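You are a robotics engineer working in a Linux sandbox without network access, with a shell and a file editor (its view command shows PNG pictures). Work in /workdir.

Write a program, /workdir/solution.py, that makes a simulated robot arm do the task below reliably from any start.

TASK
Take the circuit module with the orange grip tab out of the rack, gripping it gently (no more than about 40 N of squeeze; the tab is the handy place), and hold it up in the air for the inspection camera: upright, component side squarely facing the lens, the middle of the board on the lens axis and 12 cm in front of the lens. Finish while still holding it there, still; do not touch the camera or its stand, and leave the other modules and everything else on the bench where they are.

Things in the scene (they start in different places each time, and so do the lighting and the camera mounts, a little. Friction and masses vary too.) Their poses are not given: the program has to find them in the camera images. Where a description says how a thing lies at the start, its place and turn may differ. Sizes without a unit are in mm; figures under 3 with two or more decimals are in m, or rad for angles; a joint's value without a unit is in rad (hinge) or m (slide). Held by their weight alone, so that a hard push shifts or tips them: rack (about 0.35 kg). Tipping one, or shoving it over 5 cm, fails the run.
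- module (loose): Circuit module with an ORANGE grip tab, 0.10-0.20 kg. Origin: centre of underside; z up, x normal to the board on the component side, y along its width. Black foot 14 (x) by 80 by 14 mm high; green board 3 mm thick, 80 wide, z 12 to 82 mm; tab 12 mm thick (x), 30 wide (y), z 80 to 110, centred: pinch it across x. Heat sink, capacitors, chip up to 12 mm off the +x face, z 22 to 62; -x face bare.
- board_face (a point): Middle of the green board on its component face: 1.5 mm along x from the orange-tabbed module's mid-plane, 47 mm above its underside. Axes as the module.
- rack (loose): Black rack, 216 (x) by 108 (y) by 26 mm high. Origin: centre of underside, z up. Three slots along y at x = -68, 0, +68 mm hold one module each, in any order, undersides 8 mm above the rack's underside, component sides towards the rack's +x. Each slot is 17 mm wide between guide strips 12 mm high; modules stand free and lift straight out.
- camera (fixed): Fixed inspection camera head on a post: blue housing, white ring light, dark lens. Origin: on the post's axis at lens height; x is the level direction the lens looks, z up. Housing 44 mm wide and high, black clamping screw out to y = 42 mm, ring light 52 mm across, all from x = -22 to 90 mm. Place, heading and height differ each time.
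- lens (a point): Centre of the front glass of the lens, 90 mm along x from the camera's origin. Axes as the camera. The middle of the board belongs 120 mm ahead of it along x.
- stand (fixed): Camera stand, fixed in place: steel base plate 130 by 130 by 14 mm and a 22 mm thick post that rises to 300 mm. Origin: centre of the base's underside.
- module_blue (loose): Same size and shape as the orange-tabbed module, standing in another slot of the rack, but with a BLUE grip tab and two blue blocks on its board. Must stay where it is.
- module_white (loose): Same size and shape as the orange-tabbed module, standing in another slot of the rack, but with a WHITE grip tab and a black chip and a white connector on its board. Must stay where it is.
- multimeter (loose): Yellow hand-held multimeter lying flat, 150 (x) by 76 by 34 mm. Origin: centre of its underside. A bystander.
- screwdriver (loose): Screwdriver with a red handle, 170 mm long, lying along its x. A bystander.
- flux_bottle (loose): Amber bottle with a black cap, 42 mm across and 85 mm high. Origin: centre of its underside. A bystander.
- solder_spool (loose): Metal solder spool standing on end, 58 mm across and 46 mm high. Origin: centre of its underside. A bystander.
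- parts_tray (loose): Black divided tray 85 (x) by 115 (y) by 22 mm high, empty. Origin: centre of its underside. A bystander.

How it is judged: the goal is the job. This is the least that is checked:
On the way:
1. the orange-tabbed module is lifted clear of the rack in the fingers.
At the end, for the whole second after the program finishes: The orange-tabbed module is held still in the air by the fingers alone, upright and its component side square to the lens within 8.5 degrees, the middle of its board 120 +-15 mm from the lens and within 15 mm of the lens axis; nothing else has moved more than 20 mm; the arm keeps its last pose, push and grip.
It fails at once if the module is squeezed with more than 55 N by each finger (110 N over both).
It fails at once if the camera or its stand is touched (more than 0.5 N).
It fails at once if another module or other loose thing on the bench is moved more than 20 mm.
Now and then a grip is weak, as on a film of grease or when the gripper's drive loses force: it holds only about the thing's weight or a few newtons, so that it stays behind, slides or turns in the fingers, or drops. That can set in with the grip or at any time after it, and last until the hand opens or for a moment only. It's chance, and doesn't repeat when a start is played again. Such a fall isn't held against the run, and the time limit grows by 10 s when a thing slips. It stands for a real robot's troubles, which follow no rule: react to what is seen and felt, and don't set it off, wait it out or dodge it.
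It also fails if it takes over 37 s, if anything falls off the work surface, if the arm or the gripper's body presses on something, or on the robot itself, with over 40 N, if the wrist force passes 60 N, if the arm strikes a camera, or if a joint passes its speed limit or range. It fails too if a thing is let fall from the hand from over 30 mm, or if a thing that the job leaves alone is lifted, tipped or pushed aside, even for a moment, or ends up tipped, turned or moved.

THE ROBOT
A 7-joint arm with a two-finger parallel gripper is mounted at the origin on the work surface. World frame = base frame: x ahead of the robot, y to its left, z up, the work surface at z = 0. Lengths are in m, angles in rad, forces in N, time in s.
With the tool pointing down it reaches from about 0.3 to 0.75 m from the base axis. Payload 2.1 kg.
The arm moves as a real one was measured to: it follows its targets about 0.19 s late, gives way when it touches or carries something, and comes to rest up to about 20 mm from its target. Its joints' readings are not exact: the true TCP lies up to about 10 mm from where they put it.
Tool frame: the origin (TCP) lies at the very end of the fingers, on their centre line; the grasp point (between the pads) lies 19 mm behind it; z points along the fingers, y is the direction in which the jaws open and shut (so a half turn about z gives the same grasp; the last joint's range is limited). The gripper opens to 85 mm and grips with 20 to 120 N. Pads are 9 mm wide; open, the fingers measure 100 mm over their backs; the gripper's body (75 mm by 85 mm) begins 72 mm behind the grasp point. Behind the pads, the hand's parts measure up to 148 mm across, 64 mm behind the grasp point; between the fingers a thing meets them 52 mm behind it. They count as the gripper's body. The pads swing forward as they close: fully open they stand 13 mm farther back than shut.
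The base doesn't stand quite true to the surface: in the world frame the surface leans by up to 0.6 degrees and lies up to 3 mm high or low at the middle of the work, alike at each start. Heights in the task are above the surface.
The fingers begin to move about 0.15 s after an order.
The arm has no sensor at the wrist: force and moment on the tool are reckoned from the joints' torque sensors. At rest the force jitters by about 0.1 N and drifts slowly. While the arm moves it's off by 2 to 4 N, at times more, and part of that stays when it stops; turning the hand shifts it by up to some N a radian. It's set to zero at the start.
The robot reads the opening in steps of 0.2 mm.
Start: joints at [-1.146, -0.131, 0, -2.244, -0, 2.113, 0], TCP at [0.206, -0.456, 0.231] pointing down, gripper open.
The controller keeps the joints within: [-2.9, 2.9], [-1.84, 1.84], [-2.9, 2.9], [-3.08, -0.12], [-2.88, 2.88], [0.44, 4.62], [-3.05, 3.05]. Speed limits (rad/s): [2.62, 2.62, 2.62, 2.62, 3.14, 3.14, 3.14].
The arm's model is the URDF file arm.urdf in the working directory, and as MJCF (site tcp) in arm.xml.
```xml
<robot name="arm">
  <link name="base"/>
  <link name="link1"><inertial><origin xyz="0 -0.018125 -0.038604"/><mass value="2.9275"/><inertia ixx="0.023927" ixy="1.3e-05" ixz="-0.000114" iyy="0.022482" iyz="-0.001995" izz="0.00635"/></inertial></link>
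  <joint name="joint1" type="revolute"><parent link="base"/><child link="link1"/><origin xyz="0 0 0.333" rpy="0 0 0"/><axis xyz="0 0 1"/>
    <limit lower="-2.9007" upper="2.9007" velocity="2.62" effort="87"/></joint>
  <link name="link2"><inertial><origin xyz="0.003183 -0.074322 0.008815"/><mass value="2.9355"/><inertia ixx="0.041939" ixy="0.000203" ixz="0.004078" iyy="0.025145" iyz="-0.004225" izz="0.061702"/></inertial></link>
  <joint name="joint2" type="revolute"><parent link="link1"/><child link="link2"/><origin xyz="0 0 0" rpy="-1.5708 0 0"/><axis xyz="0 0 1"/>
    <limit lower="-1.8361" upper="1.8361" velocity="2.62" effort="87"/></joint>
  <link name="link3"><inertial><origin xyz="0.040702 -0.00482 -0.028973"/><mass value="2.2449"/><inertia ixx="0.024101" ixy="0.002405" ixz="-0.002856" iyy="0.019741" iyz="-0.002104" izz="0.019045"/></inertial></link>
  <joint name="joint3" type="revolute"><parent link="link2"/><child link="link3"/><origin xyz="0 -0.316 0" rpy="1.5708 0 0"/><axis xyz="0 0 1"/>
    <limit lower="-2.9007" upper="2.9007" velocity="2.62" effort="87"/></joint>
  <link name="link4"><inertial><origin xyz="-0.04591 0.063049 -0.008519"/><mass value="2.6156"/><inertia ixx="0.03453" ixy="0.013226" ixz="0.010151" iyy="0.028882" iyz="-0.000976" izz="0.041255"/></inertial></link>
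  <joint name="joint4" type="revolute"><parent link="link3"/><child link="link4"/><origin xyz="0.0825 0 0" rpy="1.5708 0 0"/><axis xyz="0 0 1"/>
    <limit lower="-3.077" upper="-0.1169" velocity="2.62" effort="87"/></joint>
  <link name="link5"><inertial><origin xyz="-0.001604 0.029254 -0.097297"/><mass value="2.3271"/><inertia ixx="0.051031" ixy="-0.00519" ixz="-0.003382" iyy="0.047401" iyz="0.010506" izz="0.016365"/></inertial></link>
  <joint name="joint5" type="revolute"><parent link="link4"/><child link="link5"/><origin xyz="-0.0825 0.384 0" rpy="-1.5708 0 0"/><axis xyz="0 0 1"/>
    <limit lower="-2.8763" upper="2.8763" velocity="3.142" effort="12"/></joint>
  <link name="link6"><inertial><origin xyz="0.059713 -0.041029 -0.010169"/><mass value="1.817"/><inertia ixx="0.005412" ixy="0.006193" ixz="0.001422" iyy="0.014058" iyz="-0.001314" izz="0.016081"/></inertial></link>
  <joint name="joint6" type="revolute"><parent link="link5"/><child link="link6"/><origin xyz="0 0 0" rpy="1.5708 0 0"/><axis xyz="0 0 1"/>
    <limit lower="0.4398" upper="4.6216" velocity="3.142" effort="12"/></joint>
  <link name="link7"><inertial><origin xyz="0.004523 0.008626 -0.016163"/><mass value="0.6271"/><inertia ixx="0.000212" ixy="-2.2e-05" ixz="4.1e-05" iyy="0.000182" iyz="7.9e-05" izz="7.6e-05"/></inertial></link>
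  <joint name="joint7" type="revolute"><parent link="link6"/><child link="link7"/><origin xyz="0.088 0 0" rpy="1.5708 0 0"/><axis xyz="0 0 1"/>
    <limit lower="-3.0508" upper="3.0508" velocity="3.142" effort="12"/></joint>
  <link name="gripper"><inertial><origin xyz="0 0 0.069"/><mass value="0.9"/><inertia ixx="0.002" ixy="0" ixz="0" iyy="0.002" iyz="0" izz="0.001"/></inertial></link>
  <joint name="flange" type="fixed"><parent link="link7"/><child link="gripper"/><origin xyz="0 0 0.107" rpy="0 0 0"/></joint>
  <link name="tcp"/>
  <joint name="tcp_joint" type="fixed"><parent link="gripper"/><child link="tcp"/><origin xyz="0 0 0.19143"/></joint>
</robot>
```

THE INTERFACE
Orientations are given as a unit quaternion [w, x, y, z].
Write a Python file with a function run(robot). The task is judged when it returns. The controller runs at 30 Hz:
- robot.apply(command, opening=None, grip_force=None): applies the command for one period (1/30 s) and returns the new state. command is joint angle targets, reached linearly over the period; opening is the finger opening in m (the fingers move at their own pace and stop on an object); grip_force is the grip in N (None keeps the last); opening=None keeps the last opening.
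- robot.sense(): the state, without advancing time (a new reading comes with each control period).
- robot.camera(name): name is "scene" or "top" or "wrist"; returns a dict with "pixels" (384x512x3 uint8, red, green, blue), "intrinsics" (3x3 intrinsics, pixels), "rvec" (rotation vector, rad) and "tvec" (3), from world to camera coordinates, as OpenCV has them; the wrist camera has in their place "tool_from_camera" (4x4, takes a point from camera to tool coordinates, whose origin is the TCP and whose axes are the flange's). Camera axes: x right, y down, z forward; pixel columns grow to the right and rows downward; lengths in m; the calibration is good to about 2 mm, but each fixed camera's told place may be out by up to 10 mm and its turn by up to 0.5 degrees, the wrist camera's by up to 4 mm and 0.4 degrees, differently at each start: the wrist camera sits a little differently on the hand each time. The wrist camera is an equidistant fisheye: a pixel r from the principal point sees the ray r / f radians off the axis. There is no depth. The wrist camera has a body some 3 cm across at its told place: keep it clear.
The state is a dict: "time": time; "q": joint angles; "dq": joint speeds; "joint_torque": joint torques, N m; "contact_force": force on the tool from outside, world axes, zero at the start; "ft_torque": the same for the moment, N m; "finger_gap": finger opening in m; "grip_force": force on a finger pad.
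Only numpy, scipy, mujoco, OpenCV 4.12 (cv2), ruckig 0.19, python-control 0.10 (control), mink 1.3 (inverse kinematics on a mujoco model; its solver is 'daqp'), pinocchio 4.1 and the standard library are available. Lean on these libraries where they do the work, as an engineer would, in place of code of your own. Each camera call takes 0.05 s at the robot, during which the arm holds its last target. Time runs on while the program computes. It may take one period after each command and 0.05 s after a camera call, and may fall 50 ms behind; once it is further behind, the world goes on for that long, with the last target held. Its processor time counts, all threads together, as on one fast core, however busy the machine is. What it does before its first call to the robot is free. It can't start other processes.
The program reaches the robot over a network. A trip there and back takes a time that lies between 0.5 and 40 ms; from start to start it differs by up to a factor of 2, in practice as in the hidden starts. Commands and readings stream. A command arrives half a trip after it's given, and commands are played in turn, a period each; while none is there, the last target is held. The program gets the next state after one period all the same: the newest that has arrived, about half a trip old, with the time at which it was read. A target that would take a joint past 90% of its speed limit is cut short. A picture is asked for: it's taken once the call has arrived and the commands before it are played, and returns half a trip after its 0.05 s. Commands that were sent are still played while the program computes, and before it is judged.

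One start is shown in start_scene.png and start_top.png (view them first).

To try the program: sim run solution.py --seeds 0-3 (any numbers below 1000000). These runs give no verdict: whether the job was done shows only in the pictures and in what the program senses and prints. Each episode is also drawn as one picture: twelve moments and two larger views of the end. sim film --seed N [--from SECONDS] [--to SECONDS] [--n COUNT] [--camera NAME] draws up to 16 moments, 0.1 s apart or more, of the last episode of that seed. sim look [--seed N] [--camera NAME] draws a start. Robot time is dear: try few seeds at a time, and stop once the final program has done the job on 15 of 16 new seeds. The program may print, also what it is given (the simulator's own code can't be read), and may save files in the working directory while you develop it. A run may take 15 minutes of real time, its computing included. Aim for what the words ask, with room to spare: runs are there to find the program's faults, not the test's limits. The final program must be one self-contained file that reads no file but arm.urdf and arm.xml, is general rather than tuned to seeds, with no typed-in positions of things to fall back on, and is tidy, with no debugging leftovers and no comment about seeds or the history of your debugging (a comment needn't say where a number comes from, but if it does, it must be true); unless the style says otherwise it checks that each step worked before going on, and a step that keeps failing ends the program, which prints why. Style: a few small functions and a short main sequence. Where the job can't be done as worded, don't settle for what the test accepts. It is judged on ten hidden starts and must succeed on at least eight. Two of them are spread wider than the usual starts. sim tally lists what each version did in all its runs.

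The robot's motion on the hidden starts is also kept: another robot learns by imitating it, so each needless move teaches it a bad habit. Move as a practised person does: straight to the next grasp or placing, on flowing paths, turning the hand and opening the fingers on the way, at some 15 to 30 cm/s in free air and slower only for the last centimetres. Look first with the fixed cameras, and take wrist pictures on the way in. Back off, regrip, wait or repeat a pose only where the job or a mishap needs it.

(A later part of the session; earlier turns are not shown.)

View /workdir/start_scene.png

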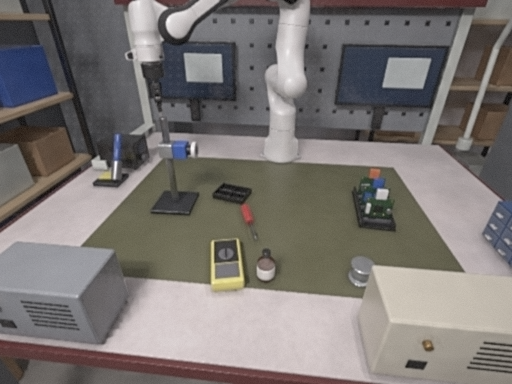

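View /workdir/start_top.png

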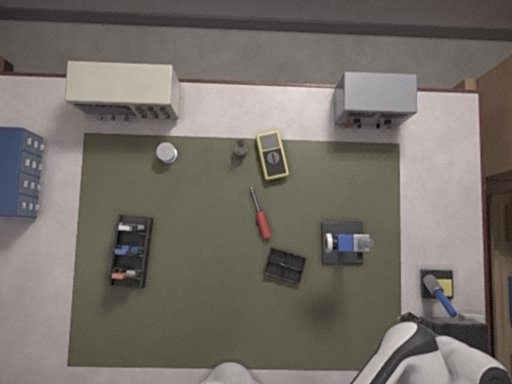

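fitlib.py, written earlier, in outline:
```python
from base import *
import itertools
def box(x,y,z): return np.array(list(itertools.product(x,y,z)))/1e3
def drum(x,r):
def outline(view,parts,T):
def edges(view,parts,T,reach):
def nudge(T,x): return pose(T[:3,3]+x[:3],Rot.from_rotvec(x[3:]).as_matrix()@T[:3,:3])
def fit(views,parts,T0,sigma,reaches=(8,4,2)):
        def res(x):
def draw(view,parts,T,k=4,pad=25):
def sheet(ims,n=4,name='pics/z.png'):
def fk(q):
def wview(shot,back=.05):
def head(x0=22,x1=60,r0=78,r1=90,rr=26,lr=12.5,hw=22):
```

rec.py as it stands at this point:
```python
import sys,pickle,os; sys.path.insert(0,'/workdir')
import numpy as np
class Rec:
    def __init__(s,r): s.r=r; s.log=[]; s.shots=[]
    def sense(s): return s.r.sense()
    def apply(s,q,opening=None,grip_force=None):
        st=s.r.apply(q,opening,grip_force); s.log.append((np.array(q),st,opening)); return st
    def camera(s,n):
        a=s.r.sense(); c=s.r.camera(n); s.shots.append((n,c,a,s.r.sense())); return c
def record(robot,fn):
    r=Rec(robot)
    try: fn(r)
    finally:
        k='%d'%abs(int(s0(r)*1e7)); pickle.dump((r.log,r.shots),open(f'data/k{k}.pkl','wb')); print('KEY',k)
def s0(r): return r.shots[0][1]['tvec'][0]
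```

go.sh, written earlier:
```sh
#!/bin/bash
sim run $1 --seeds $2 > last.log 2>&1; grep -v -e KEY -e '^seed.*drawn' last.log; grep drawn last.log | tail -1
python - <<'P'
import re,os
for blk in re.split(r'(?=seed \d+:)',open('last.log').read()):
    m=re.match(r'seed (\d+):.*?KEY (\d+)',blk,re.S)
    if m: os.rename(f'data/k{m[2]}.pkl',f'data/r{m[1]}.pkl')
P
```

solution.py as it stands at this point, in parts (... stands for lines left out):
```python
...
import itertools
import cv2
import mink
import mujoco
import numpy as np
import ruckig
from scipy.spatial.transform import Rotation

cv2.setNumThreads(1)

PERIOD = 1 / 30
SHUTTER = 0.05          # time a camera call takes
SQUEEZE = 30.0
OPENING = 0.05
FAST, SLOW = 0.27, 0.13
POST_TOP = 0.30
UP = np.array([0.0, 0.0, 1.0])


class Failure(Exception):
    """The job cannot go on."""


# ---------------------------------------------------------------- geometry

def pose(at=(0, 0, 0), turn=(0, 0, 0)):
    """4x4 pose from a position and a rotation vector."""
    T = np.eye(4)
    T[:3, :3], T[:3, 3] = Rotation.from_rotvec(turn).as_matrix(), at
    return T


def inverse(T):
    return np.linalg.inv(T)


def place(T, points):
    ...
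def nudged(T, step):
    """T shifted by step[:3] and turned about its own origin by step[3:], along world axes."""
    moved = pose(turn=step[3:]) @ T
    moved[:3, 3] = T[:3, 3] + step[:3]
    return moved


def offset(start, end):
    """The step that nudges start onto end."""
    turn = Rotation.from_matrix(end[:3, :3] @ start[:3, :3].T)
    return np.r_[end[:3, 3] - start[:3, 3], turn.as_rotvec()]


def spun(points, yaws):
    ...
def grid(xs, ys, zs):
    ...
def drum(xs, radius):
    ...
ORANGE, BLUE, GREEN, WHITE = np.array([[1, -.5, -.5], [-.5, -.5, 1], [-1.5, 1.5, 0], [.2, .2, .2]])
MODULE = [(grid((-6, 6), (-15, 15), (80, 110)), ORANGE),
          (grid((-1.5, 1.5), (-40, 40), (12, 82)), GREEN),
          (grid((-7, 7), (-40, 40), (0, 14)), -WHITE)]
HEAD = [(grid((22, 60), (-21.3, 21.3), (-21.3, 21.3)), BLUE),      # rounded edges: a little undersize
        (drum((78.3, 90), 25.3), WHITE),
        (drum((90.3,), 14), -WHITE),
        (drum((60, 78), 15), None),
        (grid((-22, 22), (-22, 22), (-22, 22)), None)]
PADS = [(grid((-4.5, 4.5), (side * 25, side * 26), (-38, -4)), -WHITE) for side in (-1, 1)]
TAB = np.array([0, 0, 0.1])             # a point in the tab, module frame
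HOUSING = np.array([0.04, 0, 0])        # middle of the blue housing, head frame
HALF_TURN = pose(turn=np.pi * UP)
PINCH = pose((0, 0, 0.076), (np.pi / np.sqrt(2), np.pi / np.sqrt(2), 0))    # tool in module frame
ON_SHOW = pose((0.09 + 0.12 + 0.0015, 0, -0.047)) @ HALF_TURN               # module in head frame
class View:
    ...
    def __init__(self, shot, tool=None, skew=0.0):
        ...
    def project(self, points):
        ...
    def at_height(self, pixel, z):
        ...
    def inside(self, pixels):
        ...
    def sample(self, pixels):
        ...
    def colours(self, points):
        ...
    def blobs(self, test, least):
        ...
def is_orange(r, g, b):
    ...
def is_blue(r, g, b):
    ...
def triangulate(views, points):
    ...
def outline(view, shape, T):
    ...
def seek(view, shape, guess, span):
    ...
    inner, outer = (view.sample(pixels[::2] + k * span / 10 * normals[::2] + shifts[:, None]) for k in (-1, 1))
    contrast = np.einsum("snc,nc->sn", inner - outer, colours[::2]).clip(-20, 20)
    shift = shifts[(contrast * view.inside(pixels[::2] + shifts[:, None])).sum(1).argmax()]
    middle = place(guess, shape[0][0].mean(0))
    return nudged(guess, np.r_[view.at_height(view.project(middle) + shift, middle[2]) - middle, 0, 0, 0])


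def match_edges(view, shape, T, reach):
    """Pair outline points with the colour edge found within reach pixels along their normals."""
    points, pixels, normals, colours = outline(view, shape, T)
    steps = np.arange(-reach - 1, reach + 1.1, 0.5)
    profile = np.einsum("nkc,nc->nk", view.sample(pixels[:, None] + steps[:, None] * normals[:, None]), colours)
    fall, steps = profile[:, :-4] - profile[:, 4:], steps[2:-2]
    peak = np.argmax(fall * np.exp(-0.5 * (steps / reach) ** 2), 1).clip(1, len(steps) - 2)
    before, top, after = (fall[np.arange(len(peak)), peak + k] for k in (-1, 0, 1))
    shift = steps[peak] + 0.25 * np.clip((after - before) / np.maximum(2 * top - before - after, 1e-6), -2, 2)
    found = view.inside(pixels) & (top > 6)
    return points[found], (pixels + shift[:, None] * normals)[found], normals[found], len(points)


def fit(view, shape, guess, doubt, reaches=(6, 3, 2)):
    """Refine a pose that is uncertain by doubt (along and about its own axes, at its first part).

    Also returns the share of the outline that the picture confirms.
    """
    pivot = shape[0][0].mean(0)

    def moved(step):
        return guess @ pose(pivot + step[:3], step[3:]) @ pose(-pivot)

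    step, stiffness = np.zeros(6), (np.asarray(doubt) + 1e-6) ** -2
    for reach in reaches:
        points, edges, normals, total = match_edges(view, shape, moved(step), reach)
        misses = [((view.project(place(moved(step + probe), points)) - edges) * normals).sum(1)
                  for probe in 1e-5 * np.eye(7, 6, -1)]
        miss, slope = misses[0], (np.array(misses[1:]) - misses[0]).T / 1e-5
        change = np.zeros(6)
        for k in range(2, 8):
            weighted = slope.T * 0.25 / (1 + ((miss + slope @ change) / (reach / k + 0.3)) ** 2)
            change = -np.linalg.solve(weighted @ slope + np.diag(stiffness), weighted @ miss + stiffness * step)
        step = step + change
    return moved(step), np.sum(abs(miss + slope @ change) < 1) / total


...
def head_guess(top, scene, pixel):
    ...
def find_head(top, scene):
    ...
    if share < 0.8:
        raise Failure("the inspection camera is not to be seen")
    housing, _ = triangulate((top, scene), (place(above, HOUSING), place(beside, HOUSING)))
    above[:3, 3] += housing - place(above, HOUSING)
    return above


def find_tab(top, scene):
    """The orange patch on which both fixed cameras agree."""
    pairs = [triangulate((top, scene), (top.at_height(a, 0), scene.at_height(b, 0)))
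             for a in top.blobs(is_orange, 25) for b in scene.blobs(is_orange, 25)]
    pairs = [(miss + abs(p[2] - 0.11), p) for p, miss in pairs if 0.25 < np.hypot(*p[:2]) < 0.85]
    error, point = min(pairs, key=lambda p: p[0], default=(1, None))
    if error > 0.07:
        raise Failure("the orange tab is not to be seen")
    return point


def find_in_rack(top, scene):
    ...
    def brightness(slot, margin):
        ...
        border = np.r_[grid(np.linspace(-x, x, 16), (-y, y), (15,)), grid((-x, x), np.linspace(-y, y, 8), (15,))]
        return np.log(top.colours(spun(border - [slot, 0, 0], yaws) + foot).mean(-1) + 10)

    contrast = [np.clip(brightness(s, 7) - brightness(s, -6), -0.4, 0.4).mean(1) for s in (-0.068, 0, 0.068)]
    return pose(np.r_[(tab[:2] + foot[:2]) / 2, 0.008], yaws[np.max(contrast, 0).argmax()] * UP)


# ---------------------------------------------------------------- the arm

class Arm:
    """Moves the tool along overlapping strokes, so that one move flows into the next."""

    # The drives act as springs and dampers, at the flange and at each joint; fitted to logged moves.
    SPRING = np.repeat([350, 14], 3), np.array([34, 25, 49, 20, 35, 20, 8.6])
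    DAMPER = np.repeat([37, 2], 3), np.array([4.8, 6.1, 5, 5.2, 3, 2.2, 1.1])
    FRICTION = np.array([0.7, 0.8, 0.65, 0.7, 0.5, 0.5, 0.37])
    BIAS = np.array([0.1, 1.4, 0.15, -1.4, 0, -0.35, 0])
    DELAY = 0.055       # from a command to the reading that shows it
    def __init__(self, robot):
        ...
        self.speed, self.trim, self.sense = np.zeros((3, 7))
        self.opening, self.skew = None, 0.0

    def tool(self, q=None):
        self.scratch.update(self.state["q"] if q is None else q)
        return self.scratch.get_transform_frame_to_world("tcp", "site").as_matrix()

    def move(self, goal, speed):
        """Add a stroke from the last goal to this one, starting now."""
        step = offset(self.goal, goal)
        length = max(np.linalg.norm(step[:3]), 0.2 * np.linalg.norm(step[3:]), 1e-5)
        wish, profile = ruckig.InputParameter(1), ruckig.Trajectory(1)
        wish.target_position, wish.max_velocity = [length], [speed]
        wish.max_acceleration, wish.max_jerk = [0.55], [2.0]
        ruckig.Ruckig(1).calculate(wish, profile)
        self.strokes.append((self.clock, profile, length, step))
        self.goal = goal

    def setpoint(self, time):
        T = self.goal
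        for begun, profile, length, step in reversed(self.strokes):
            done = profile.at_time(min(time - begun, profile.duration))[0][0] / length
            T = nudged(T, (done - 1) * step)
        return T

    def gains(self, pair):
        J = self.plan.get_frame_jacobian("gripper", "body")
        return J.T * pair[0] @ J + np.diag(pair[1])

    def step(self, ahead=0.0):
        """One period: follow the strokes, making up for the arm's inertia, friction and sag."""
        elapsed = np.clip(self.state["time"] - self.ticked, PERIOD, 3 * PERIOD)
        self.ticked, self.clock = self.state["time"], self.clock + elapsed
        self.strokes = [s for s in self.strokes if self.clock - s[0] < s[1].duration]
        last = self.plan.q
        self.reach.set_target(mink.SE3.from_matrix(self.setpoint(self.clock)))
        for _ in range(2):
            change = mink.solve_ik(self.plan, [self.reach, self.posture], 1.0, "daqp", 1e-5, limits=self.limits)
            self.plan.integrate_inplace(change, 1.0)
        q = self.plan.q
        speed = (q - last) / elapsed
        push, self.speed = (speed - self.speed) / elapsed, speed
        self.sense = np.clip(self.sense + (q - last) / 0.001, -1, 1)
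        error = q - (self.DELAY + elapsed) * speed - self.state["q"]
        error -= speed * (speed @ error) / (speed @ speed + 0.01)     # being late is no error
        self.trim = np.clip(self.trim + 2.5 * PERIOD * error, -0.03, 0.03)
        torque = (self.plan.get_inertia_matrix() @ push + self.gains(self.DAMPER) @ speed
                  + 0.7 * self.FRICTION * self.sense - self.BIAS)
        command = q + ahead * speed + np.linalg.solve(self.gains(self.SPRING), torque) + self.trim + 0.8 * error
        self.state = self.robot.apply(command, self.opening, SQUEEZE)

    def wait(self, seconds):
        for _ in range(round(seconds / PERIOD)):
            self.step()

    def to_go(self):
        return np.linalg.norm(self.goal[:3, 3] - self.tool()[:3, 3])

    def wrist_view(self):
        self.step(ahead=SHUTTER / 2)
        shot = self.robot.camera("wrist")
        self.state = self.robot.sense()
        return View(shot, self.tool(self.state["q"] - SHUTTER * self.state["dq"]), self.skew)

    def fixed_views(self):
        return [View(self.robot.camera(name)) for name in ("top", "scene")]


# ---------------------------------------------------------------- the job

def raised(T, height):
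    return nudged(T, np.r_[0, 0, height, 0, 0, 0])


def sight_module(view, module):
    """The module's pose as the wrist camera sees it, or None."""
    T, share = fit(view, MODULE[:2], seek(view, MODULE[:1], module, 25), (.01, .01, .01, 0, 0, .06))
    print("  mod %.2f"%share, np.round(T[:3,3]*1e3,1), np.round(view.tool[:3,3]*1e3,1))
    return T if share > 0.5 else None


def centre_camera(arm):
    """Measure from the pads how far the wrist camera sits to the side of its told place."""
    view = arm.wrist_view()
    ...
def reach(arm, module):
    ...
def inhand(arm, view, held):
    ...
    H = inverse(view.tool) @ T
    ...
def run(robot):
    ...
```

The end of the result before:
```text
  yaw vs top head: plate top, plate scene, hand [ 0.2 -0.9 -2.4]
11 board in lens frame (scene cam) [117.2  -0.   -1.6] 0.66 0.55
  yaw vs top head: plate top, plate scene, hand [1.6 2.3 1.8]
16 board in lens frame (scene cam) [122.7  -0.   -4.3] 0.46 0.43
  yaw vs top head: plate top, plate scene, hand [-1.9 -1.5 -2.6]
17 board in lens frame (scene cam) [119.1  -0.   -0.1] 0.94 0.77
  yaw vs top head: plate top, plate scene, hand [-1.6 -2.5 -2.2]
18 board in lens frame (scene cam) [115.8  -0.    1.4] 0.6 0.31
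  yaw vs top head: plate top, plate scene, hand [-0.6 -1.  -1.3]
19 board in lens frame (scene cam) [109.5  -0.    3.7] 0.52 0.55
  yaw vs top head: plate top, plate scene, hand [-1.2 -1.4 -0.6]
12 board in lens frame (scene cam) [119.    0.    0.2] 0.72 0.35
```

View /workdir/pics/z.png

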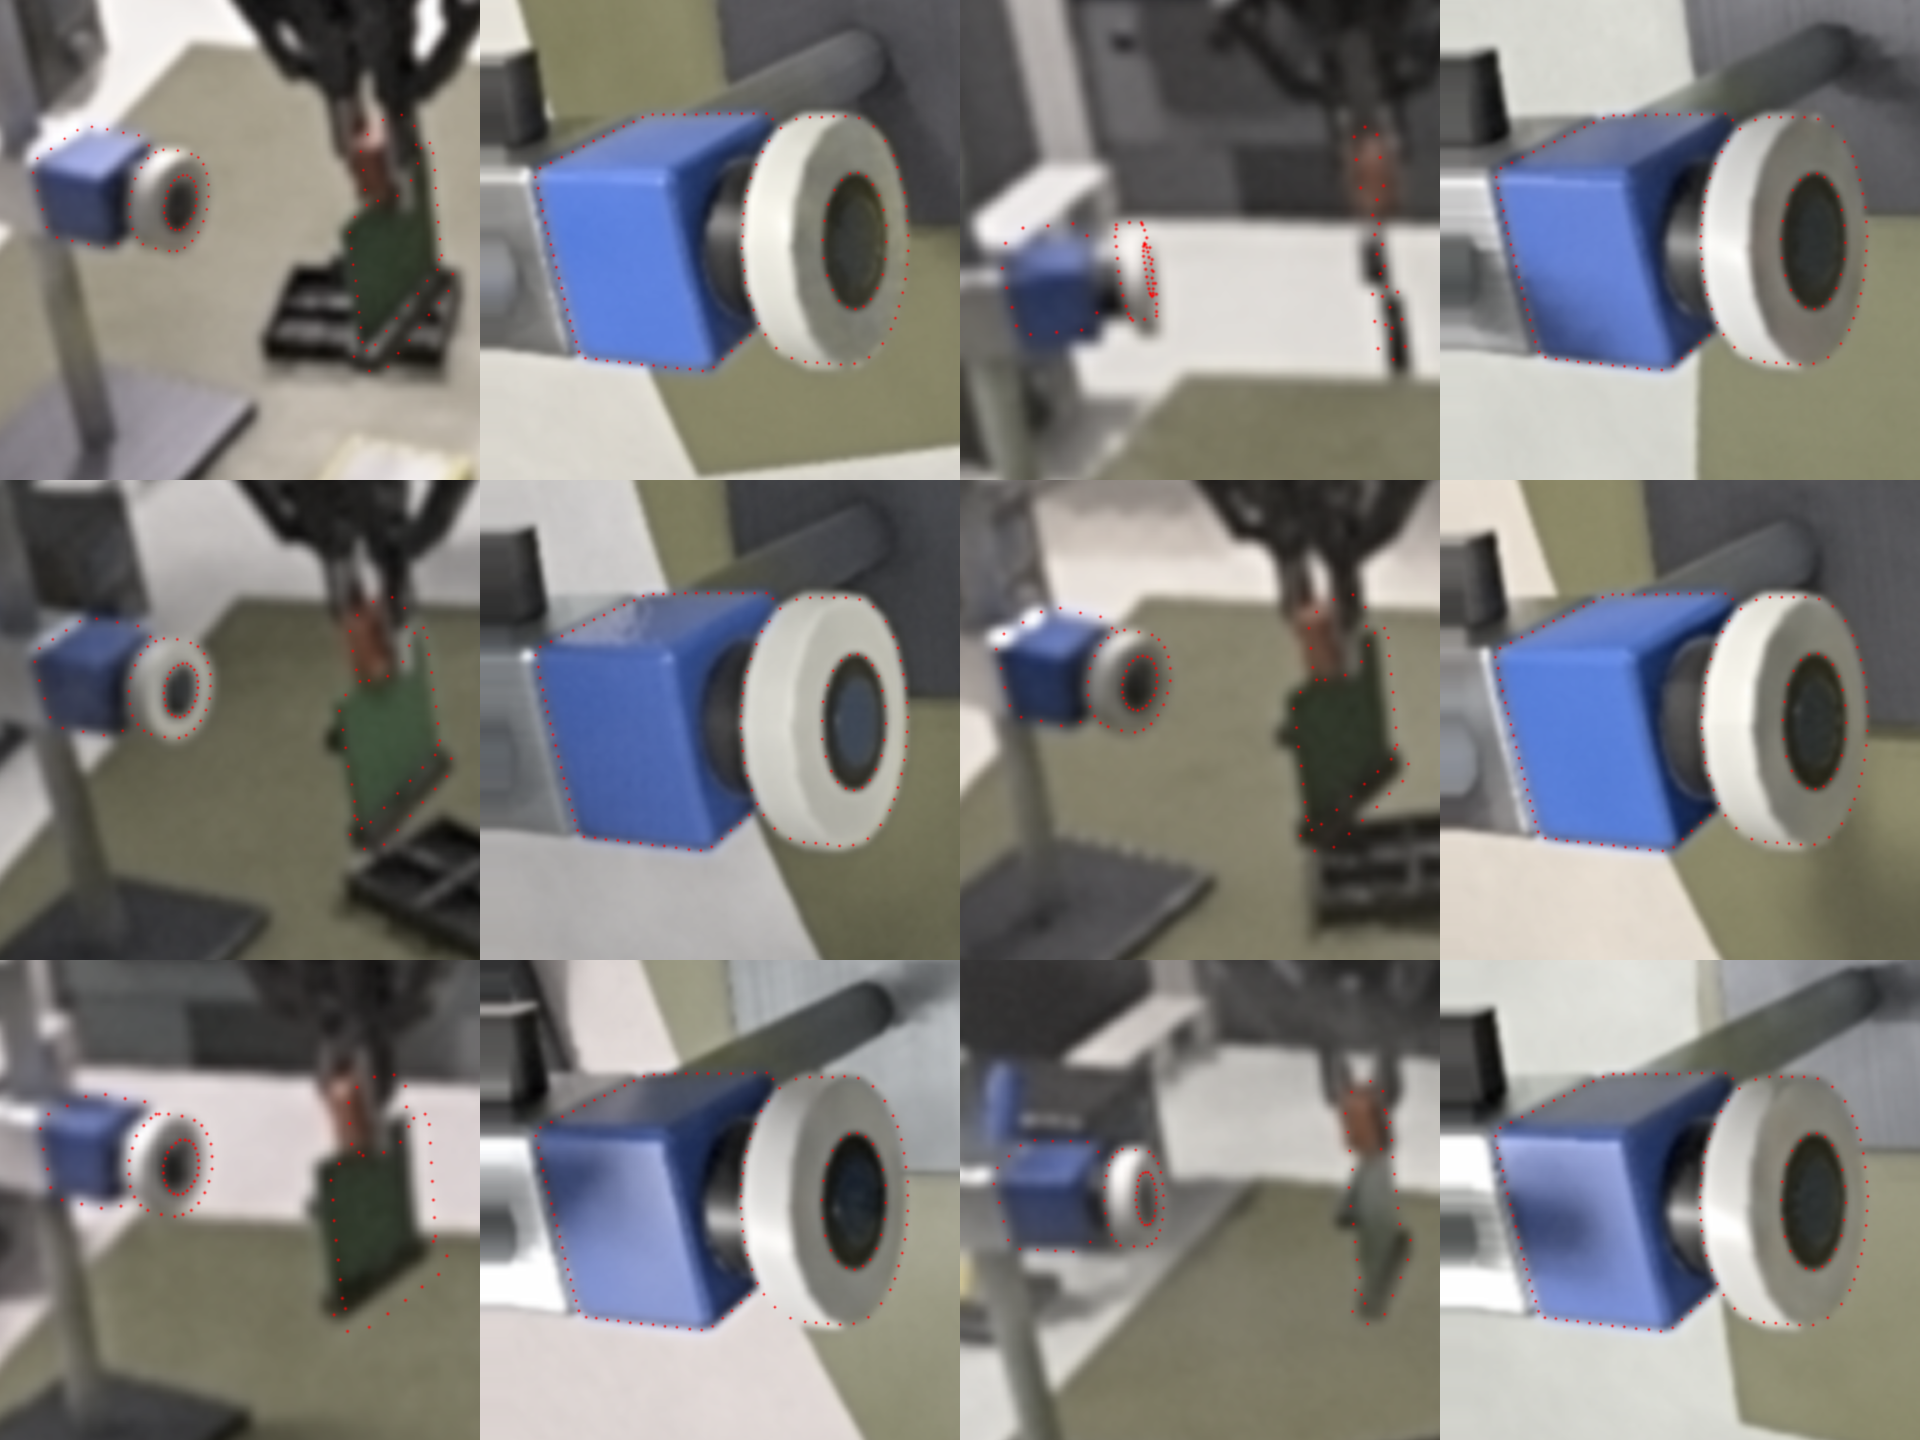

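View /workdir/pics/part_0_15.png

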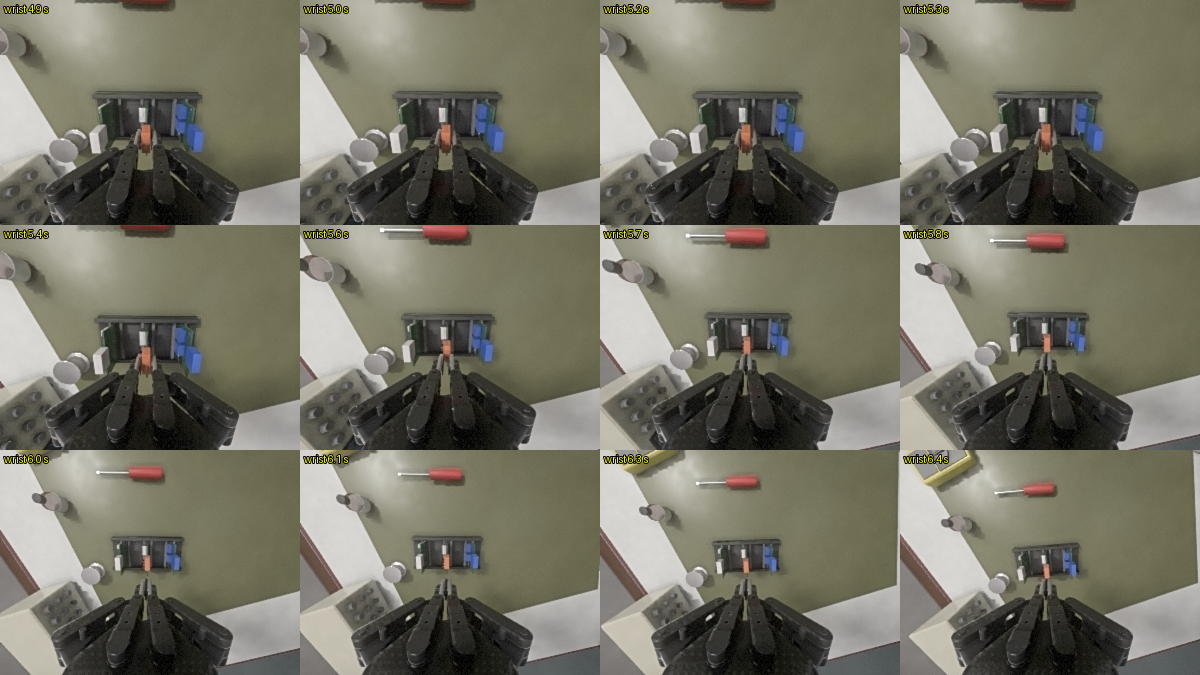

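```bash
cd /workdir; cat > t6.py <<'E'
import pickle,numpy as np,glob
from solution import *
from fitlib import fk
np.set_printoptions(precision=1,suppress=True,linewidth=200)
def rough(v,T):
    c=v.colours(place(T,grid((0,),np.linspace(-28,28,10),np.linspace(32,62,6))))
    c=np.log(c+10); return np.percentile(np.linalg.norm(c-np.median(c,0),axis=1),85)
def slot(top,foot,yaw):
    def br(s,m):
        x,y=108+m,54+m
        b=np.r_[grid(np.linspace(-x,x,16),(-y,y),(15,)),grid((-x,x),np.linspace(-y,y,8),(15,))]
        return np.log(top.colours(spun(b-[s,0,0],[yaw])+foot).mean(-1)+10)
    return max((-.068,0,.068),key=lambda s:np.clip(br(s,7)-br(s,-6),-.4,.4).mean())
o=[]
for f in [f'data/s{i}.pkl' for i in range(16)]:
    d=pickle.load(open(f,'rb')); top,sc=View(d['top']),View(d['scene']); m=find_in_rack(top,sc)
    s=slot(top,m[:3,3]*[1,1,0],offset(np.eye(4),m)[5]); m=seek(sc,MODULE[:1],m,8)
    o.append(rough(sc,m@pose((.068-s,0,0))))
print('components',np.round(o,2).tolist()); o=[]
for r in(0,1,2,3,11,17,18,19):
    log,shots=pickle.load(open(f'data/r{r}.pkl','rb')); sc=View(shots[-1][1]); m=seek(sc,MODULE,fk(shots[-1][3]['q'])@inverse(PINCH),10); o.append(rough(sc,m))
print('bare',np.round(o,2).tolist())
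E
python t6.py
```

```text
components [0.18000000715255737, 0.550000011920929, 0.6200000047683716, 0.9700000286102295, 0.49000000953674316, 0.44999998807907104, 0.3799999952316284, 0.7599999904632568, 0.33000001311302185, 1.0199999809265137, 0.4300000071525574, 0.5899999737739563, 0.699999988079071, 0.7099999785423279, 0.4300000071525574, 0.6800000071525574]
bare [0.10000000149011612, 0.17000000178813934, 0.07999999821186066, 0.05000000074505806, 0.07999999821186066, 0.05999999865889549, 0.07000000029802322, 0.07999999821186066]
```

```bash
cd /workdir; cp solution.py v2.py; python - <<'E'
s=open('solution.py').read()
def cut(a,b,new):
    global s
    i=s.index(a); j=s.index(b,i) if b else len(s); s=s[:i]+new+s[j:]
cut('PERIOD = 1 / 30','# ---------------------------------------------------------------- geometry','''PERIOD = 1 / 30
SHUTTER = 0.05          # time a camera call takes
SQUEEZE = 30.0
OPENING = 0.05
FAST, SLOW = 0.28, 0.14
POST_TOP = 0.30
RACK_FLOOR = 0.008
SLOTS = (-0.068, 0.0, 0.068)
ATTEMPTS = 4
UP = np.array([0.0, 0.0, 1.0])


class Failure(Exception):
    """The job cannot go on."""


class Slip(Exception):
    """The module is not, or no longer, held firmly."""


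''')
cut('def offset(','def offset(','''def raised(T, height):
    return nudged(T, np.r_[height * UP, 0, 0, 0])


def heading(T):
    return np.arctan2(T[1, 0], T[0, 0])


''')
cut('def seek(','def match_edges','''def seek(view, shape, guess, shifts):
    """The pose, shifted by one of the shifts, whose outline stands out most."""
    points, _, normals, colours = (column[::2] for column in outline(view, shape, guess))
    pixels = view.project(place(guess, points) + shifts[:, None])
    contrast = np.einsum("snc,nc->sn", view.sample(pixels - 2 * normals) - view.sample(pixels + 2 * normals), colours)
    score = (contrast.clip(-20, 20) * view.inside(pixels)).sum(1)
    return nudged(guess, np.r_[shifts[score.argmax()], 0, 0, 0])


def around(span, pitch):
    """Level shifts of up to span, in mm."""
    steps = np.arange(-span, span + 1, pitch)
    return grid(steps, steps, (0,))


''')
s=s.replace('''    found = view.inside(pixels) & (top > 6)
    return points[found], (pixels + shift[:, None] * normals)[found], normals[found], len(points)''','''    found = view.inside(pixels) & (top > 6)
    expected = max(view.inside(pixels).sum(), 0.6 * len(points), 1)
    return points[found], (pixels + shift[:, None] * normals)[found], normals[found], expected''')
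s=s.replace("normals, total = match","normals, expected = match").replace("< 1) / total","< 1) / expected")
cut('def find_tab','# ---------------------------------------------------------------- the arm','''def find_tabs(views):
    """Places of orange patches on which two of the views agree, each with their disagreement."""
    seen = [[view.at_height(pixel, 0) for pixel in view.blobs(is_orange, 25)] for view in views]
    places = [triangulate((views[i], views[j]), pair) for i, j in itertools.combinations(range(len(views)), 2)
              for pair in itertools.product(seen[i], seen[j])]
    places = [(p, miss) for p, miss in places if miss < 0.04 and -0.02 < p[2] < 0.15 and 0.25 < np.hypot(*p[:2]) < 0.85]
    if not places:
        raise Failure("the orange tab is not to be seen")
    return places


def looks_bare(view, module):
    """Whether the board's face towards the camera is of one colour, that is, has no components."""
    shades = np.log(view.colours(place(module, grid((0,), np.linspace(-31, 31, 12), np.linspace(30, 66, 7)))) + 10)
    return np.percentile(np.linalg.norm(shades - np.median(shades, 0), axis=1), 90) < 0.16


def find_in_rack(top, scene):
    """Pose of the racked module; its heading is that of the dark rectangle around the tab."""
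    tab, _ = min(find_tabs((top, scene)), key=lambda t: t[1] + abs(t[0][2] - RACK_FLOOR - TAB[2]))
    foot = top.at_height(top.project(tab), RACK_FLOOR + 0.106) * [1, 1, 0]
    yaws = np.arctan2(*(scene.eye - tab)[1::-1]) + np.radians(np.arange(-90, 90))

    def brightness(slot, margin):
        x, y = 108 + margin, 54 + margin
        border = np.r_[grid(np.linspace(-x, x, 16), (-y, y), (15,)), grid((-x, x), np.linspace(-y, y, 8), (15,))]
        return np.log(top.colours(spun(border - [slot, 0, 0], yaws) + foot).mean(-1) + 10)

    contrast = np.array([np.clip(brightness(s, 7) - brightness(s, -6), -0.4, 0.4).mean(1) for s in SLOTS])
    slot, turn = np.unravel_index(contrast.argmax(), contrast.shape)
    module = pose(np.r_[(tab[:2] + foot[:2]) / 2, RACK_FLOOR], yaws[turn] * UP)
    in_scene = seek(scene, MODULE[:1], module, around(20, 2) @ scene.pose[:3, :3].T)
    nearest = in_scene @ pose((SLOTS[-1] - SLOTS[slot], 0, 0))
    return module @ HALF_TURN if looks_bare(scene, nearest) else module


def find_fallen(views, last):
    """Pose of a module that has dropped and stands or leans, turned much as it was last."""
    tab, _ = min(find_tabs(views), key=lambda t: t[1] + 0.1 * np.linalg.norm(t[0] - last[:3, 3]))
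    fits = []
    for yaw, lean in itertools.product(heading(last) + np.linspace(-0.9, 0.9, 7), (0, -0.35, 0.35)):
        guess = pose(tab, yaw * UP) @ pose(turn=(0, lean, 0)) @ pose(-TAB)
        guess = seek(views[0], MODULE[:1], guess, around(12, 3))
        fits.append(fit(views[0], MODULE, guess, (.01, .01, .01, .1, .2, .2), (8, 4, 2)))
    module, share = max(fits, key=lambda f: f[1])
    if tab[2] < 0.06 or share < 0.45:
        raise Failure("the module has fallen over and cannot be pinched by its tab")
    return module


def free_spot(top, near):
    """The nearest place on the bench where the mat shows all around."""
    spots = around(160, 10) + near * [1, 1, 0]
    r, g, b = np.moveaxis(top.colours(spots[:, None] + around(60, 12)), -1, 0)
    clutter = ((g - b < 0.08 * g) | (abs(r - g) > 0.12 * g)).mean(1)
    radius = np.hypot(*spots.T[:2])
    return spots[np.argmin(3 * clutter + np.hypot(*(spots - near).T[:2]) + (abs(radius - 0.53) > 0.17))]


def sight_module(view, module):
    """The module's pose as the wrist camera sees it, or None."""
    guess = seek(view, MODULE[:1], module, around(28, 2))
    T, share = fit(view, MODULE[:2], guess, (.01, .01, .01, 0, 0, .06))
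    return T if share > 0.5 else None


def sight_head(view, head):
    """The inspection camera's pose as the wrist camera sees it, or None."""
    T, share = fit(view, HEAD, seek(view, HEAD, head, around(42, 3)), (.02, .02, .02, 0, 0, .05), (8, 4, 2, 2))
    return T if share > 0.55 else None


''')
cut('class Arm:','class Arm:','''def wrist_angle(tool):
    """Roughly the last joint's angle for a pose of the downward tool."""
    return (np.arctan2(tool[1, 3], tool[0, 3]) - heading(tool) + np.pi) % (2 * np.pi) - np.pi


def profile(start=(0, 0), **targets):
    """A jerk-limited run along one axis, from a speed and an acceleration."""
    wish, run = ruckig.InputParameter(1), ruckig.Trajectory(1)
    wish.current_velocity, wish.current_acceleration = [start[0]], [start[1]]
    for name, value in targets.items():
        setattr(wish, name, value)
    ruckig.Ruckig(1).calculate(wish, run)
    return run


''')
cut('    def move(self','    def gains','''    def move(self, goal, speed):
        """Add a stroke from the last goal to this one, starting now."""
        step = offset(self.goal, goal)
        if abs(wrist_angle(goal) - wrist_angle(self.goal) + step[5]) > 1.4 * np.pi and abs(step[5]) > 1:
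            step[3:] *= 1 - 2 * np.pi / np.linalg.norm(step[3:])    # the wrist must go the long way round
        length = max(np.linalg.norm(step[:3]), 0.2 * np.linalg.norm(step[3:]), 1e-5)
        run = profile(target_position=[length], max_velocity=[speed], max_acceleration=[0.55], max_jerk=[2.5])
        self.strokes.append((self.clock, run, length, step / length))
        self.goal = goal

    def halt(self):
        """Brake all strokes."""
        self.goal, strokes, self.strokes = self.setpoint(), self.strokes, []
        for begun, run, _, direction in strokes:
            run = profile(np.ravel(run.at_time(self.clock - begun))[1:], max_acceleration=[1.2], max_jerk=[10],
                          control_interface=ruckig.ControlInterface.Velocity)
            length = run.at_time(run.duration)[0][0]
            self.strokes.append((self.clock, run, length, direction))
            self.goal = nudged(self.goal, length * direction)

    def setpoint(self):
        T = self.goal
        for begun, run, length, direction in reversed(self.strokes):
            T = nudged(T, (run.at_time(self.clock - begun)[0][0] - length) * direction)
        return T

''')
s=s.replace("self.setpoint(self.clock)","self.setpoint()")
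cut('        command = q + ahead','    def wrist_view','''        self.command = q + ahead * speed + np.linalg.solve(self.gains(self.SPRING), torque) + self.trim + 0.8 * error
        self.keep()

    def keep(self):
        """One period on the last command."""
        self.state = self.robot.apply(self.command, self.opening, SQUEEZE)

    def wait(self, seconds):
        for _ in range(round(seconds / PERIOD)):
            self.step()

    def close_in(self, distance):
        """Go on until the goal is no farther than this, or the strokes are over."""
        while self.strokes and self.to_go() > distance:
            self.step()

    def to_go(self):
        return np.linalg.norm(self.goal[:3, 3] - self.tool()[:3, 3])

''')
s=s.replace('''    def wrist_view(self):
        self.step(ahead=SHUTTER / 2)
''','''    def wrist_view(self):
        if self.strokes:
            self.step(ahead=SHUTTER / 2)
''')
s=s.replace('''        self.state = self.robot.apply(self.command, self.opening, SQUEEZE)
''','''        self.state = self.robot.apply(self.command, self.opening, SQUEEZE)
        if np.linalg.norm(self.state["contact_force"]) > 30:
            raise Failure("the hand has run into something")
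''')
cut('# ---------------------------------------------------------------- the job',None,'''class Grip:
    """Keeps track of the module in the fingers, by feel and through the wrist camera."""

    def __init__(self, arm, module):
        self.arm, self.since, self.weak_for, self.doubts = arm, arm.state["time"], 0, 0
        self.held = self.seen = self.first = inverse(arm.tool()) @ module       # module in tool frame
        self.feel()
        self.seen = self.first = self.measure(arm.wrist_view())

    def measure(self, view):
        """The module's pose in the tool frame; the last one if the picture is not clear."""
        slides = grid((0,), (0,), np.arange(0, 30, 2)) @ view.tool[:3, :3].T
        guess = seek(view, MODULE[:1], view.tool @ self.seen, slides)
        T, share = fit(view, MODULE, guess, (.002, .002, .004, .06, .005, .005), (8, 4, 2))
        self.doubts = 0 if share > 0.45 else self.doubts + 1
        return self.seen if self.doubts else inverse(view.tool) @ T

    def lost(self):
        return self.arm.state["finger_gap"] < 0.007

    def feel(self):
        self.weak_for = self.weak_for + PERIOD if self.arm.state["grip_force"] < 0.25 * SQUEEZE else 0
        if self.lost():
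            raise Slip("the module is not between the fingers")
        if self.weak_for > 0.15:
            raise Slip("the fingers have lost their force")

    def watch(self, seconds, step=None):
        """Go on for a while, then check the grip in a wrist picture; returns it and the new slide."""
        for _ in range(round(seconds / PERIOD)):
            (step or self.arm.step)()
            self.feel()
        view = self.arm.wrist_view()
        last, self.seen = self.seen, self.measure(view)
        slide, total = (np.linalg.norm(place(self.seen, TAB) - place(T, TAB)) for T in (last, self.first))
        turn = np.linalg.norm(offset(self.first, self.seen)[3:])
        print("   %.1f slide %.1f total %.1f turn %.1f doubts %d" % (self.arm.state["time"], slide*1e3, total*1e3, np.degrees(turn), self.doubts))  # DEV
        if total > 0.003 or turn > 0.09:
            self.held = self.seen
        if total > 0.012 or turn > 0.3 or self.doubts > 2:
            raise Slip("the module is sliding out of the fingers")
        return view, slide


# ---------------------------------------------------------------- the job

def set_off(arm, goal, head, hanging=0.0):
    """Start for the goal, arching over the inspection camera if the straight way passes close to it."""
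    start, way = arm.goal[:3, 3], goal[:3, 3] - arm.goal[:3, 3]
    rise, beyond = 0.0, 0.0
    for peak in (place(head, (0, 0, POST_TOP - head[2, 3])), place(head, (0.07, 0, 0.03))):
        share = np.clip((peak - start)[:2] @ way[:2] / (way[:2] @ way[:2] + 1e-9), 0, 1)
        gap = peak - (start + share * way)
        if np.hypot(*gap[:2]) < 0.12 and share < 1:
            rise, beyond = max(rise, gap[2] + hanging + 0.03), (1 - share) * np.linalg.norm(way) - 0.08
    if rise > 0:
        arm.move(raised(arm.goal, rise), SLOW)
        arm.move(raised(goal, rise), FAST)
        arm.close_in(beyond)
    arm.move(goal, SLOW if rise > 0 else FAST)


def choose_pinch(module, head):
    """Of the two ways round to pinch the tab, the one that twists the wrist less, here and on show."""
    return min((PINCH, PINCH @ HALF_TURN),
               key=lambda p: max(abs(wrist_angle(module @ p)), abs(wrist_angle(head @ ON_SHOW @ p))))


def centre_camera(arm):
    """Measure from the pads how far the wrist camera sits to the side of its told place."""
    view = arm.wrist_view()
    pads, share = fit(view, PADS, view.tool, (.002, .005, 0, 0, 0, 0), (10, 5, 2))
    if share > 0.4:
        arm.skew -= (inverse(view.tool) @ pads)[1, 3]


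def approach(arm, module, pinch, head):
    """Bring the open hand over the tab, unless it is in line with it already."""
    arm.opening = OPENING
    if np.hypot(*offset(arm.goal, module @ pinch)[:2]) > 0.012:
        set_off(arm, module @ pinch @ pose((0, 0, -0.11)), head)
        arm.close_in(0.3)
        if arm.state["finger_gap"] > OPENING - 0.001:
            centre_camera(arm)
        arm.close_in(0.07)


def grasp(arm, module, pinch):
    """Go down on the tab, steering by the wrist camera, and pinch it."""
    arm.move(module @ pinch, SLOW)
    sighted = False
    for _ in range(10):
        seen = sight_module(arm.wrist_view(), module)
        print("  mod", None if seen is None else (offset(module, seen)*1e3).round(1), round(arm.to_go(), 3))  # DEV
        if seen is not None:
            module, sighted = seen, True
            arm.move(module @ pinch, SLOW)
        arm.wait(0.2)
        if arm.to_go() < (0.03 if sighted else 0.06):
            break
    if not sighted:
        arm.halt()
        raise Slip("the tab is not where it was expected")
    arm.close_in(0.003)
    arm.opening = 0.0
    for _ in range(30):
        arm.step()
        if arm.state["grip_force"] > 0.7 * SQUEEZE:
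            break
    return module


def lift(arm, grip):
    """Draw the module straight up until its foot is about to clear its neighbours' tabs."""
    arm.move(raised(arm.goal, 0.135), 0.2)
    while arm.strokes and arm.to_go() > 0.06:
        grip.watch(0.17)


def present(arm, grip, head):
    """Carry the module to the lens, steering by the wrist camera, and see that it stays there."""
    set_off(arm, head @ ON_SHOW @ inverse(grip.held), head, hanging=0.08)
    deadline = arm.state["time"] + 9
    while arm.state["time"] < deadline:
        resting = not arm.strokes
        view, slide = grip.watch(0.3, arm.keep) if resting else grip.watch(0.1 if arm.to_go() < 0.12 else 0.3)
        seen = sight_head(view, head) if arm.to_go() < 0.09 else None
        if seen is None:
            if resting:
                arm.move(arm.goal @ pose((0, 0, -0.01)), SLOW)
            continue
        head = seen
        goal = head @ ON_SHOW @ inverse(grip.held)
        miss = offset(ON_SHOW, inverse(head) @ view.tool @ grip.held)
        print("  head", (offset(arm.goal, goal)*1e3).round(1), round(arm.to_go(), 3), resting, (miss*1e3).round(1))  # DEV
        if resting and slide < 0.0015 and np.linalg.norm(miss[:3]) < 0.005 and np.linalg.norm(miss[3:]) < 0.045:
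            return
        if resting or (abs(offset(arm.goal, goal)) > np.repeat([0.003, 0.025], 3)).any():
            arm.move(goal, SLOW)
    raise Failure("the module could not be brought to rest in front of the lens")


def set_down(arm, grip, module, top):
    """Stand a slipping module back where it was picked up or, once away from there, on the mat."""
    now = arm.goal @ grip.held
    if np.hypot(*offset(module, now)[:2]) > 0.01:
        floor = module[2, 3] - RACK_FLOOR if module[2, 3] > RACK_FLOOR else module[2, 3]
        module = pose(free_spot(top, now[:3, 3]) + floor * UP, heading(now) * UP)
        arm.move(raised(module, now[2, 3] - floor) @ inverse(grip.held), FAST)
        arm.close_in(0.06)
    arm.move(raised(module, -0.001) @ inverse(grip.held), 0.2)
    while arm.strokes and not grip.lost():
        arm.step()
    arm.wait(0.1)
    return module


def recover(arm, grip, module, top):
    """Let go of a bad grip without dropping the module, and find where it stands now."""
    arm.halt()
    if grip and not grip.lost():
        module = set_down(arm, grip, module, top)
        arm.halt()
    arm.opening = OPENING
    arm.wait(0.5)
    view = arm.wrist_view()
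    seen = sight_module(view, module)
    if seen is not None:
        return seen
    arm.move(raised(arm.goal, max(0.0, 0.22 - arm.goal[2, 3])), 0.2)
    arm.close_in(0.003)
    last = arm.tool() @ grip.held if grip else module
    return find_fallen([arm.wrist_view(), *arm.fixed_views()], last)


def run(robot):
    arm = Arm(robot)
    top, scene = arm.fixed_views()
    try:
        head, module = find_head(top, scene), find_in_rack(top, scene)
        for _ in range(ATTEMPTS):
            grip = None
            try:
                pinch = choose_pinch(module, head)
                approach(arm, module, pinch, head)
                module = grasp(arm, module, pinch)
                grip = Grip(arm, module)
                lift(arm, grip)
                present(arm, grip, head)
                print("Done: the module is held in front of the lens.")
                return
            except Slip as slip:
                print(f"Gripping again: {slip}.")
                module = recover(arm, grip, module, top)
        raise Failure(f"no firm grip in {ATTEMPTS} attempts")
    except Failure as failure:
        print(f"Stopped: {failure}.")
''')
open('solution.py','w').write(s)
E
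cat > t6.py <<'E'
import pickle,numpy as np,glob,solution
from solution import *
from fitlib import fk
def rough(view,module):
    shades = np.log(view.colours(place(module, grid((0,), np.linspace(-31, 31, 12), np.linspace(30, 66, 7)))) + 10)
    o.append(round(float(np.percentile(np.linalg.norm(shades - np.median(shades, 0), axis=1), 90)),2)); return False
solution.looks_bare=rough; o=[]
for i in range(20):
    if i<16: d=pickle.load(open(f'data/s{i}.pkl','rb')); top,sc=View(d['top']),View(d['scene'])
    else: sh=pickle.load(open(f'data/r{i}.pkl','rb'))[1]; top,sc=View(sh[0][1]),View(sh[1][1])
    m=find_in_rack(top,sc); h=find_head(top,sc)
print(o);o=[]
for r in(0,1,2,3,11,17,18,19):
    log,shots=pickle.load(open(f'data/r{r}.pkl','rb')); sc=View(shots[-1][1]); m=seek(sc,MODULE,fk(shots[-1][3]['q'])@inverse(PINCH),around(30,2)@sc.pose[:3,:3].T); rough(sc,m)
print('bare',o)
E
python t6.py
cat > dev.py <<'E'
import sys; sys.path.insert(0,'/workdir')
import rec, solution
def job(r):
    solution.run(r)
    for _ in range(30): r.apply(r.log[-1][0])
    for n in('wrist','top','scene'): r.camera(n)
def run(robot): rec.record(robot,job)
E
./go.sh dev.py 20,21
```

```text
[0.55, 0.61, 0.61, 1.21, 0.47, 1.13, 0.43, 0.77, 0.29, 1.26, 0.49, 0.85, 0.63, 1.26, 0.41, 1.23, 0.8, 0.92, 1.4, 0.58]
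bare [0.24, 0.23, 0.1, 0.16, 0.18, 0.18, 0.1, 0.18]
seed 20: ran (10.02 s, 0.08 s of it while the program computed)
  peaks (forces smoothed over 0.04 s; joint_speed as a share of its limit): {'wrist_N': 3.16, 'joint_speed': 0.3}
  printed:
      mod [ 8.5  4.4  0.2 -0.  -0.   6.1] 0.122
      mod [-1.1 -3.9  4.1 -0.  -0.  -2.3] 0.101
      mod [ -0.7  -1.2   3.5   0.   -0.  -12.7] 0.058
      mod [-0.4  1.4 -1.3  0.   0.   7.7] 0.02
       4.3 slide 1.0 total 1.0 turn 0.3 doubts 0
       4.5 slide 1.1 total 2.0 turn 3.4 doubts 0
       4.8 slide 0.2 total 2.0 turn 0.5 doubts 0
       5.2 slide 0.1 total 2.2 turn 0.7 doubts 0
       5.5 slide 0.3 total 2.4 turn 0.7 doubts 0
       5.9 slide 0.4 total 2.8 turn 0.6 doubts 0
       6.1 slide 0.3 total 2.6 turn 0.8 doubts 0
      head [ 2.7 -3.2  3.8 -0.  -0.   6.2] 0.057 False [ 7.260e+01 -4.400e+00 -1.100e+00 -2.000e-01 -6.000e-01  3.461e+02]
       6.3 slide 0.2 total 2.7 turn 0.8 doubts 0
      head [-0.9 -0.3 -0.9 -0.  -0.  -3.8] 0.024 False [ 31.7  -1.1  -2.3   0.9  -1.2 138.3]
       6.5 slide 0.1 total 2.8 turn 0.8 doubts 0
      head [-0.7 -1.6 -1.  -0.   0.  -4.1] 0.004 False [ 7.1 -3.9  0.9 -4.8  2.3 27.7]
       6.7 slide 0.3 total 3.2 turn 0.7 doubts 0
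      head [-3.4  1.1  1.9  4.3 10.4  8.6] 0.002 False [  0.4  -5.1  -1.7 -12.3   4.6  -5.4]
       6.9 slide 0.1 total 3.3 turn 0.7 doubts 0
      head [ 0.3 -0.1  0.2 -0.3 -0.4 -1.6] 0.004 False [  0.6  -4.9  -2.1 -12.1   4.4  -5.4]
       7.0 slide 0.1 total 3.3 turn 0.7 doubts 0
      head [ 0.  -0.2  0.1 -0.7 -1.3 -0.2] 0.002 False [ 1.8 -0.9 -1.4 -0.2 -2.6  3.3]
       7.2 slide 0.1 total 3.4 turn 0.7 doubts 0
      head [ 0.1 -0.3  0.2 -0.8 -1.1 -0.4] 0.002 False [ 1.6 -0.3 -1.3  0.5 -3.2  3.6]
       7.5 slide 0.0 total 3.4 turn 0.7 doubts 0
      head [ 0.4 -0.3  0.2 -0.6 -2.5 -2. ] 0.001 True [ 1.2 -0.5 -0.7  0.7 -2.2  5.3]
    Done: the module is held in front of the lens.
seed 21: ran (10.03 s, 0.08 s of it while the program computed)
  peaks (forces smoothed over 0.04 s; joint_speed as a share of its limit): {'wrist_N': 3.02, 'joint_speed': 0.33}
  printed:
      mod None 0.125
      mod [ -3.4 -11.5   4.3  -0.   -0.   45. ] 0.101
      mod [-1.  -0.2  0.3  0.  -0.  -0.6] 0.057
      mod [ 0.   1.5  0.5 -0.  -0.   1.7] 0.022
       4.8 slide 0.6 total 0.6 turn 0.2 doubts 0
       5.1 slide 0.8 total 1.4 turn 0.8 doubts 0
       5.3 slide 0.1 total 1.6 turn 0.6 doubts 0
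       5.7 slide 0.2 total 1.4 turn 0.7 doubts 0
       6.1 slide 0.2 total 1.6 turn 0.8 doubts 0
       6.5 slide 0.4 total 1.2 turn 0.8 doubts 0
      head [ -8.  -14.1  -3.9  -0.    0.   10. ] 0.09 False [101.1 -65.1   7.4   2.1  -1.5 448.3]
       6.7 slide 0.5 total 1.7 turn 0.9 doubts 0
      head [-4.4  0.5 -0.9 -0.  -0.  26.8] 0.055 False [ 55.9 -40.7   6.1   2.2  -1.8 193.8]
       6.9 slide 0.2 total 1.9 turn 0.9 doubts 0
      head [ 0.5  0.1 -0.4 -0.   0.  -9.4] 0.019 False [ 22.2 -15.7   3.4   1.1  -1.7  49.8]
       7.1 slide 0.4 total 2.2 turn 1.0 doubts 0
      head [-0.3 -0.7 -1.7 -0.   0.  -5.1] 0.002 False [ 1.1  1.6  0.7  1.5 -1.9  2.2]
       7.2 slide 0.1 total 2.2 turn 1.0 doubts 0
      head [ 0.7  0.6 -1.2 -0.   0.  -6.7] 0.002 False [ 0.6  1.8  0.5 -0.  -0.9  7.4]
       7.6 slide 0.4 total 2.6 turn 1.0 doubts 0
      head [ 0.9  0.3 -1.4 -0.   0.  -7.9] 0.002 True [ 1.3  1.7  0.8 -0.4 -0.4  9.8]
    Done: the module is held in front of the lens.
2 run
seed 21 drawn, picture: /workdir/pics/film_40_21.png
```

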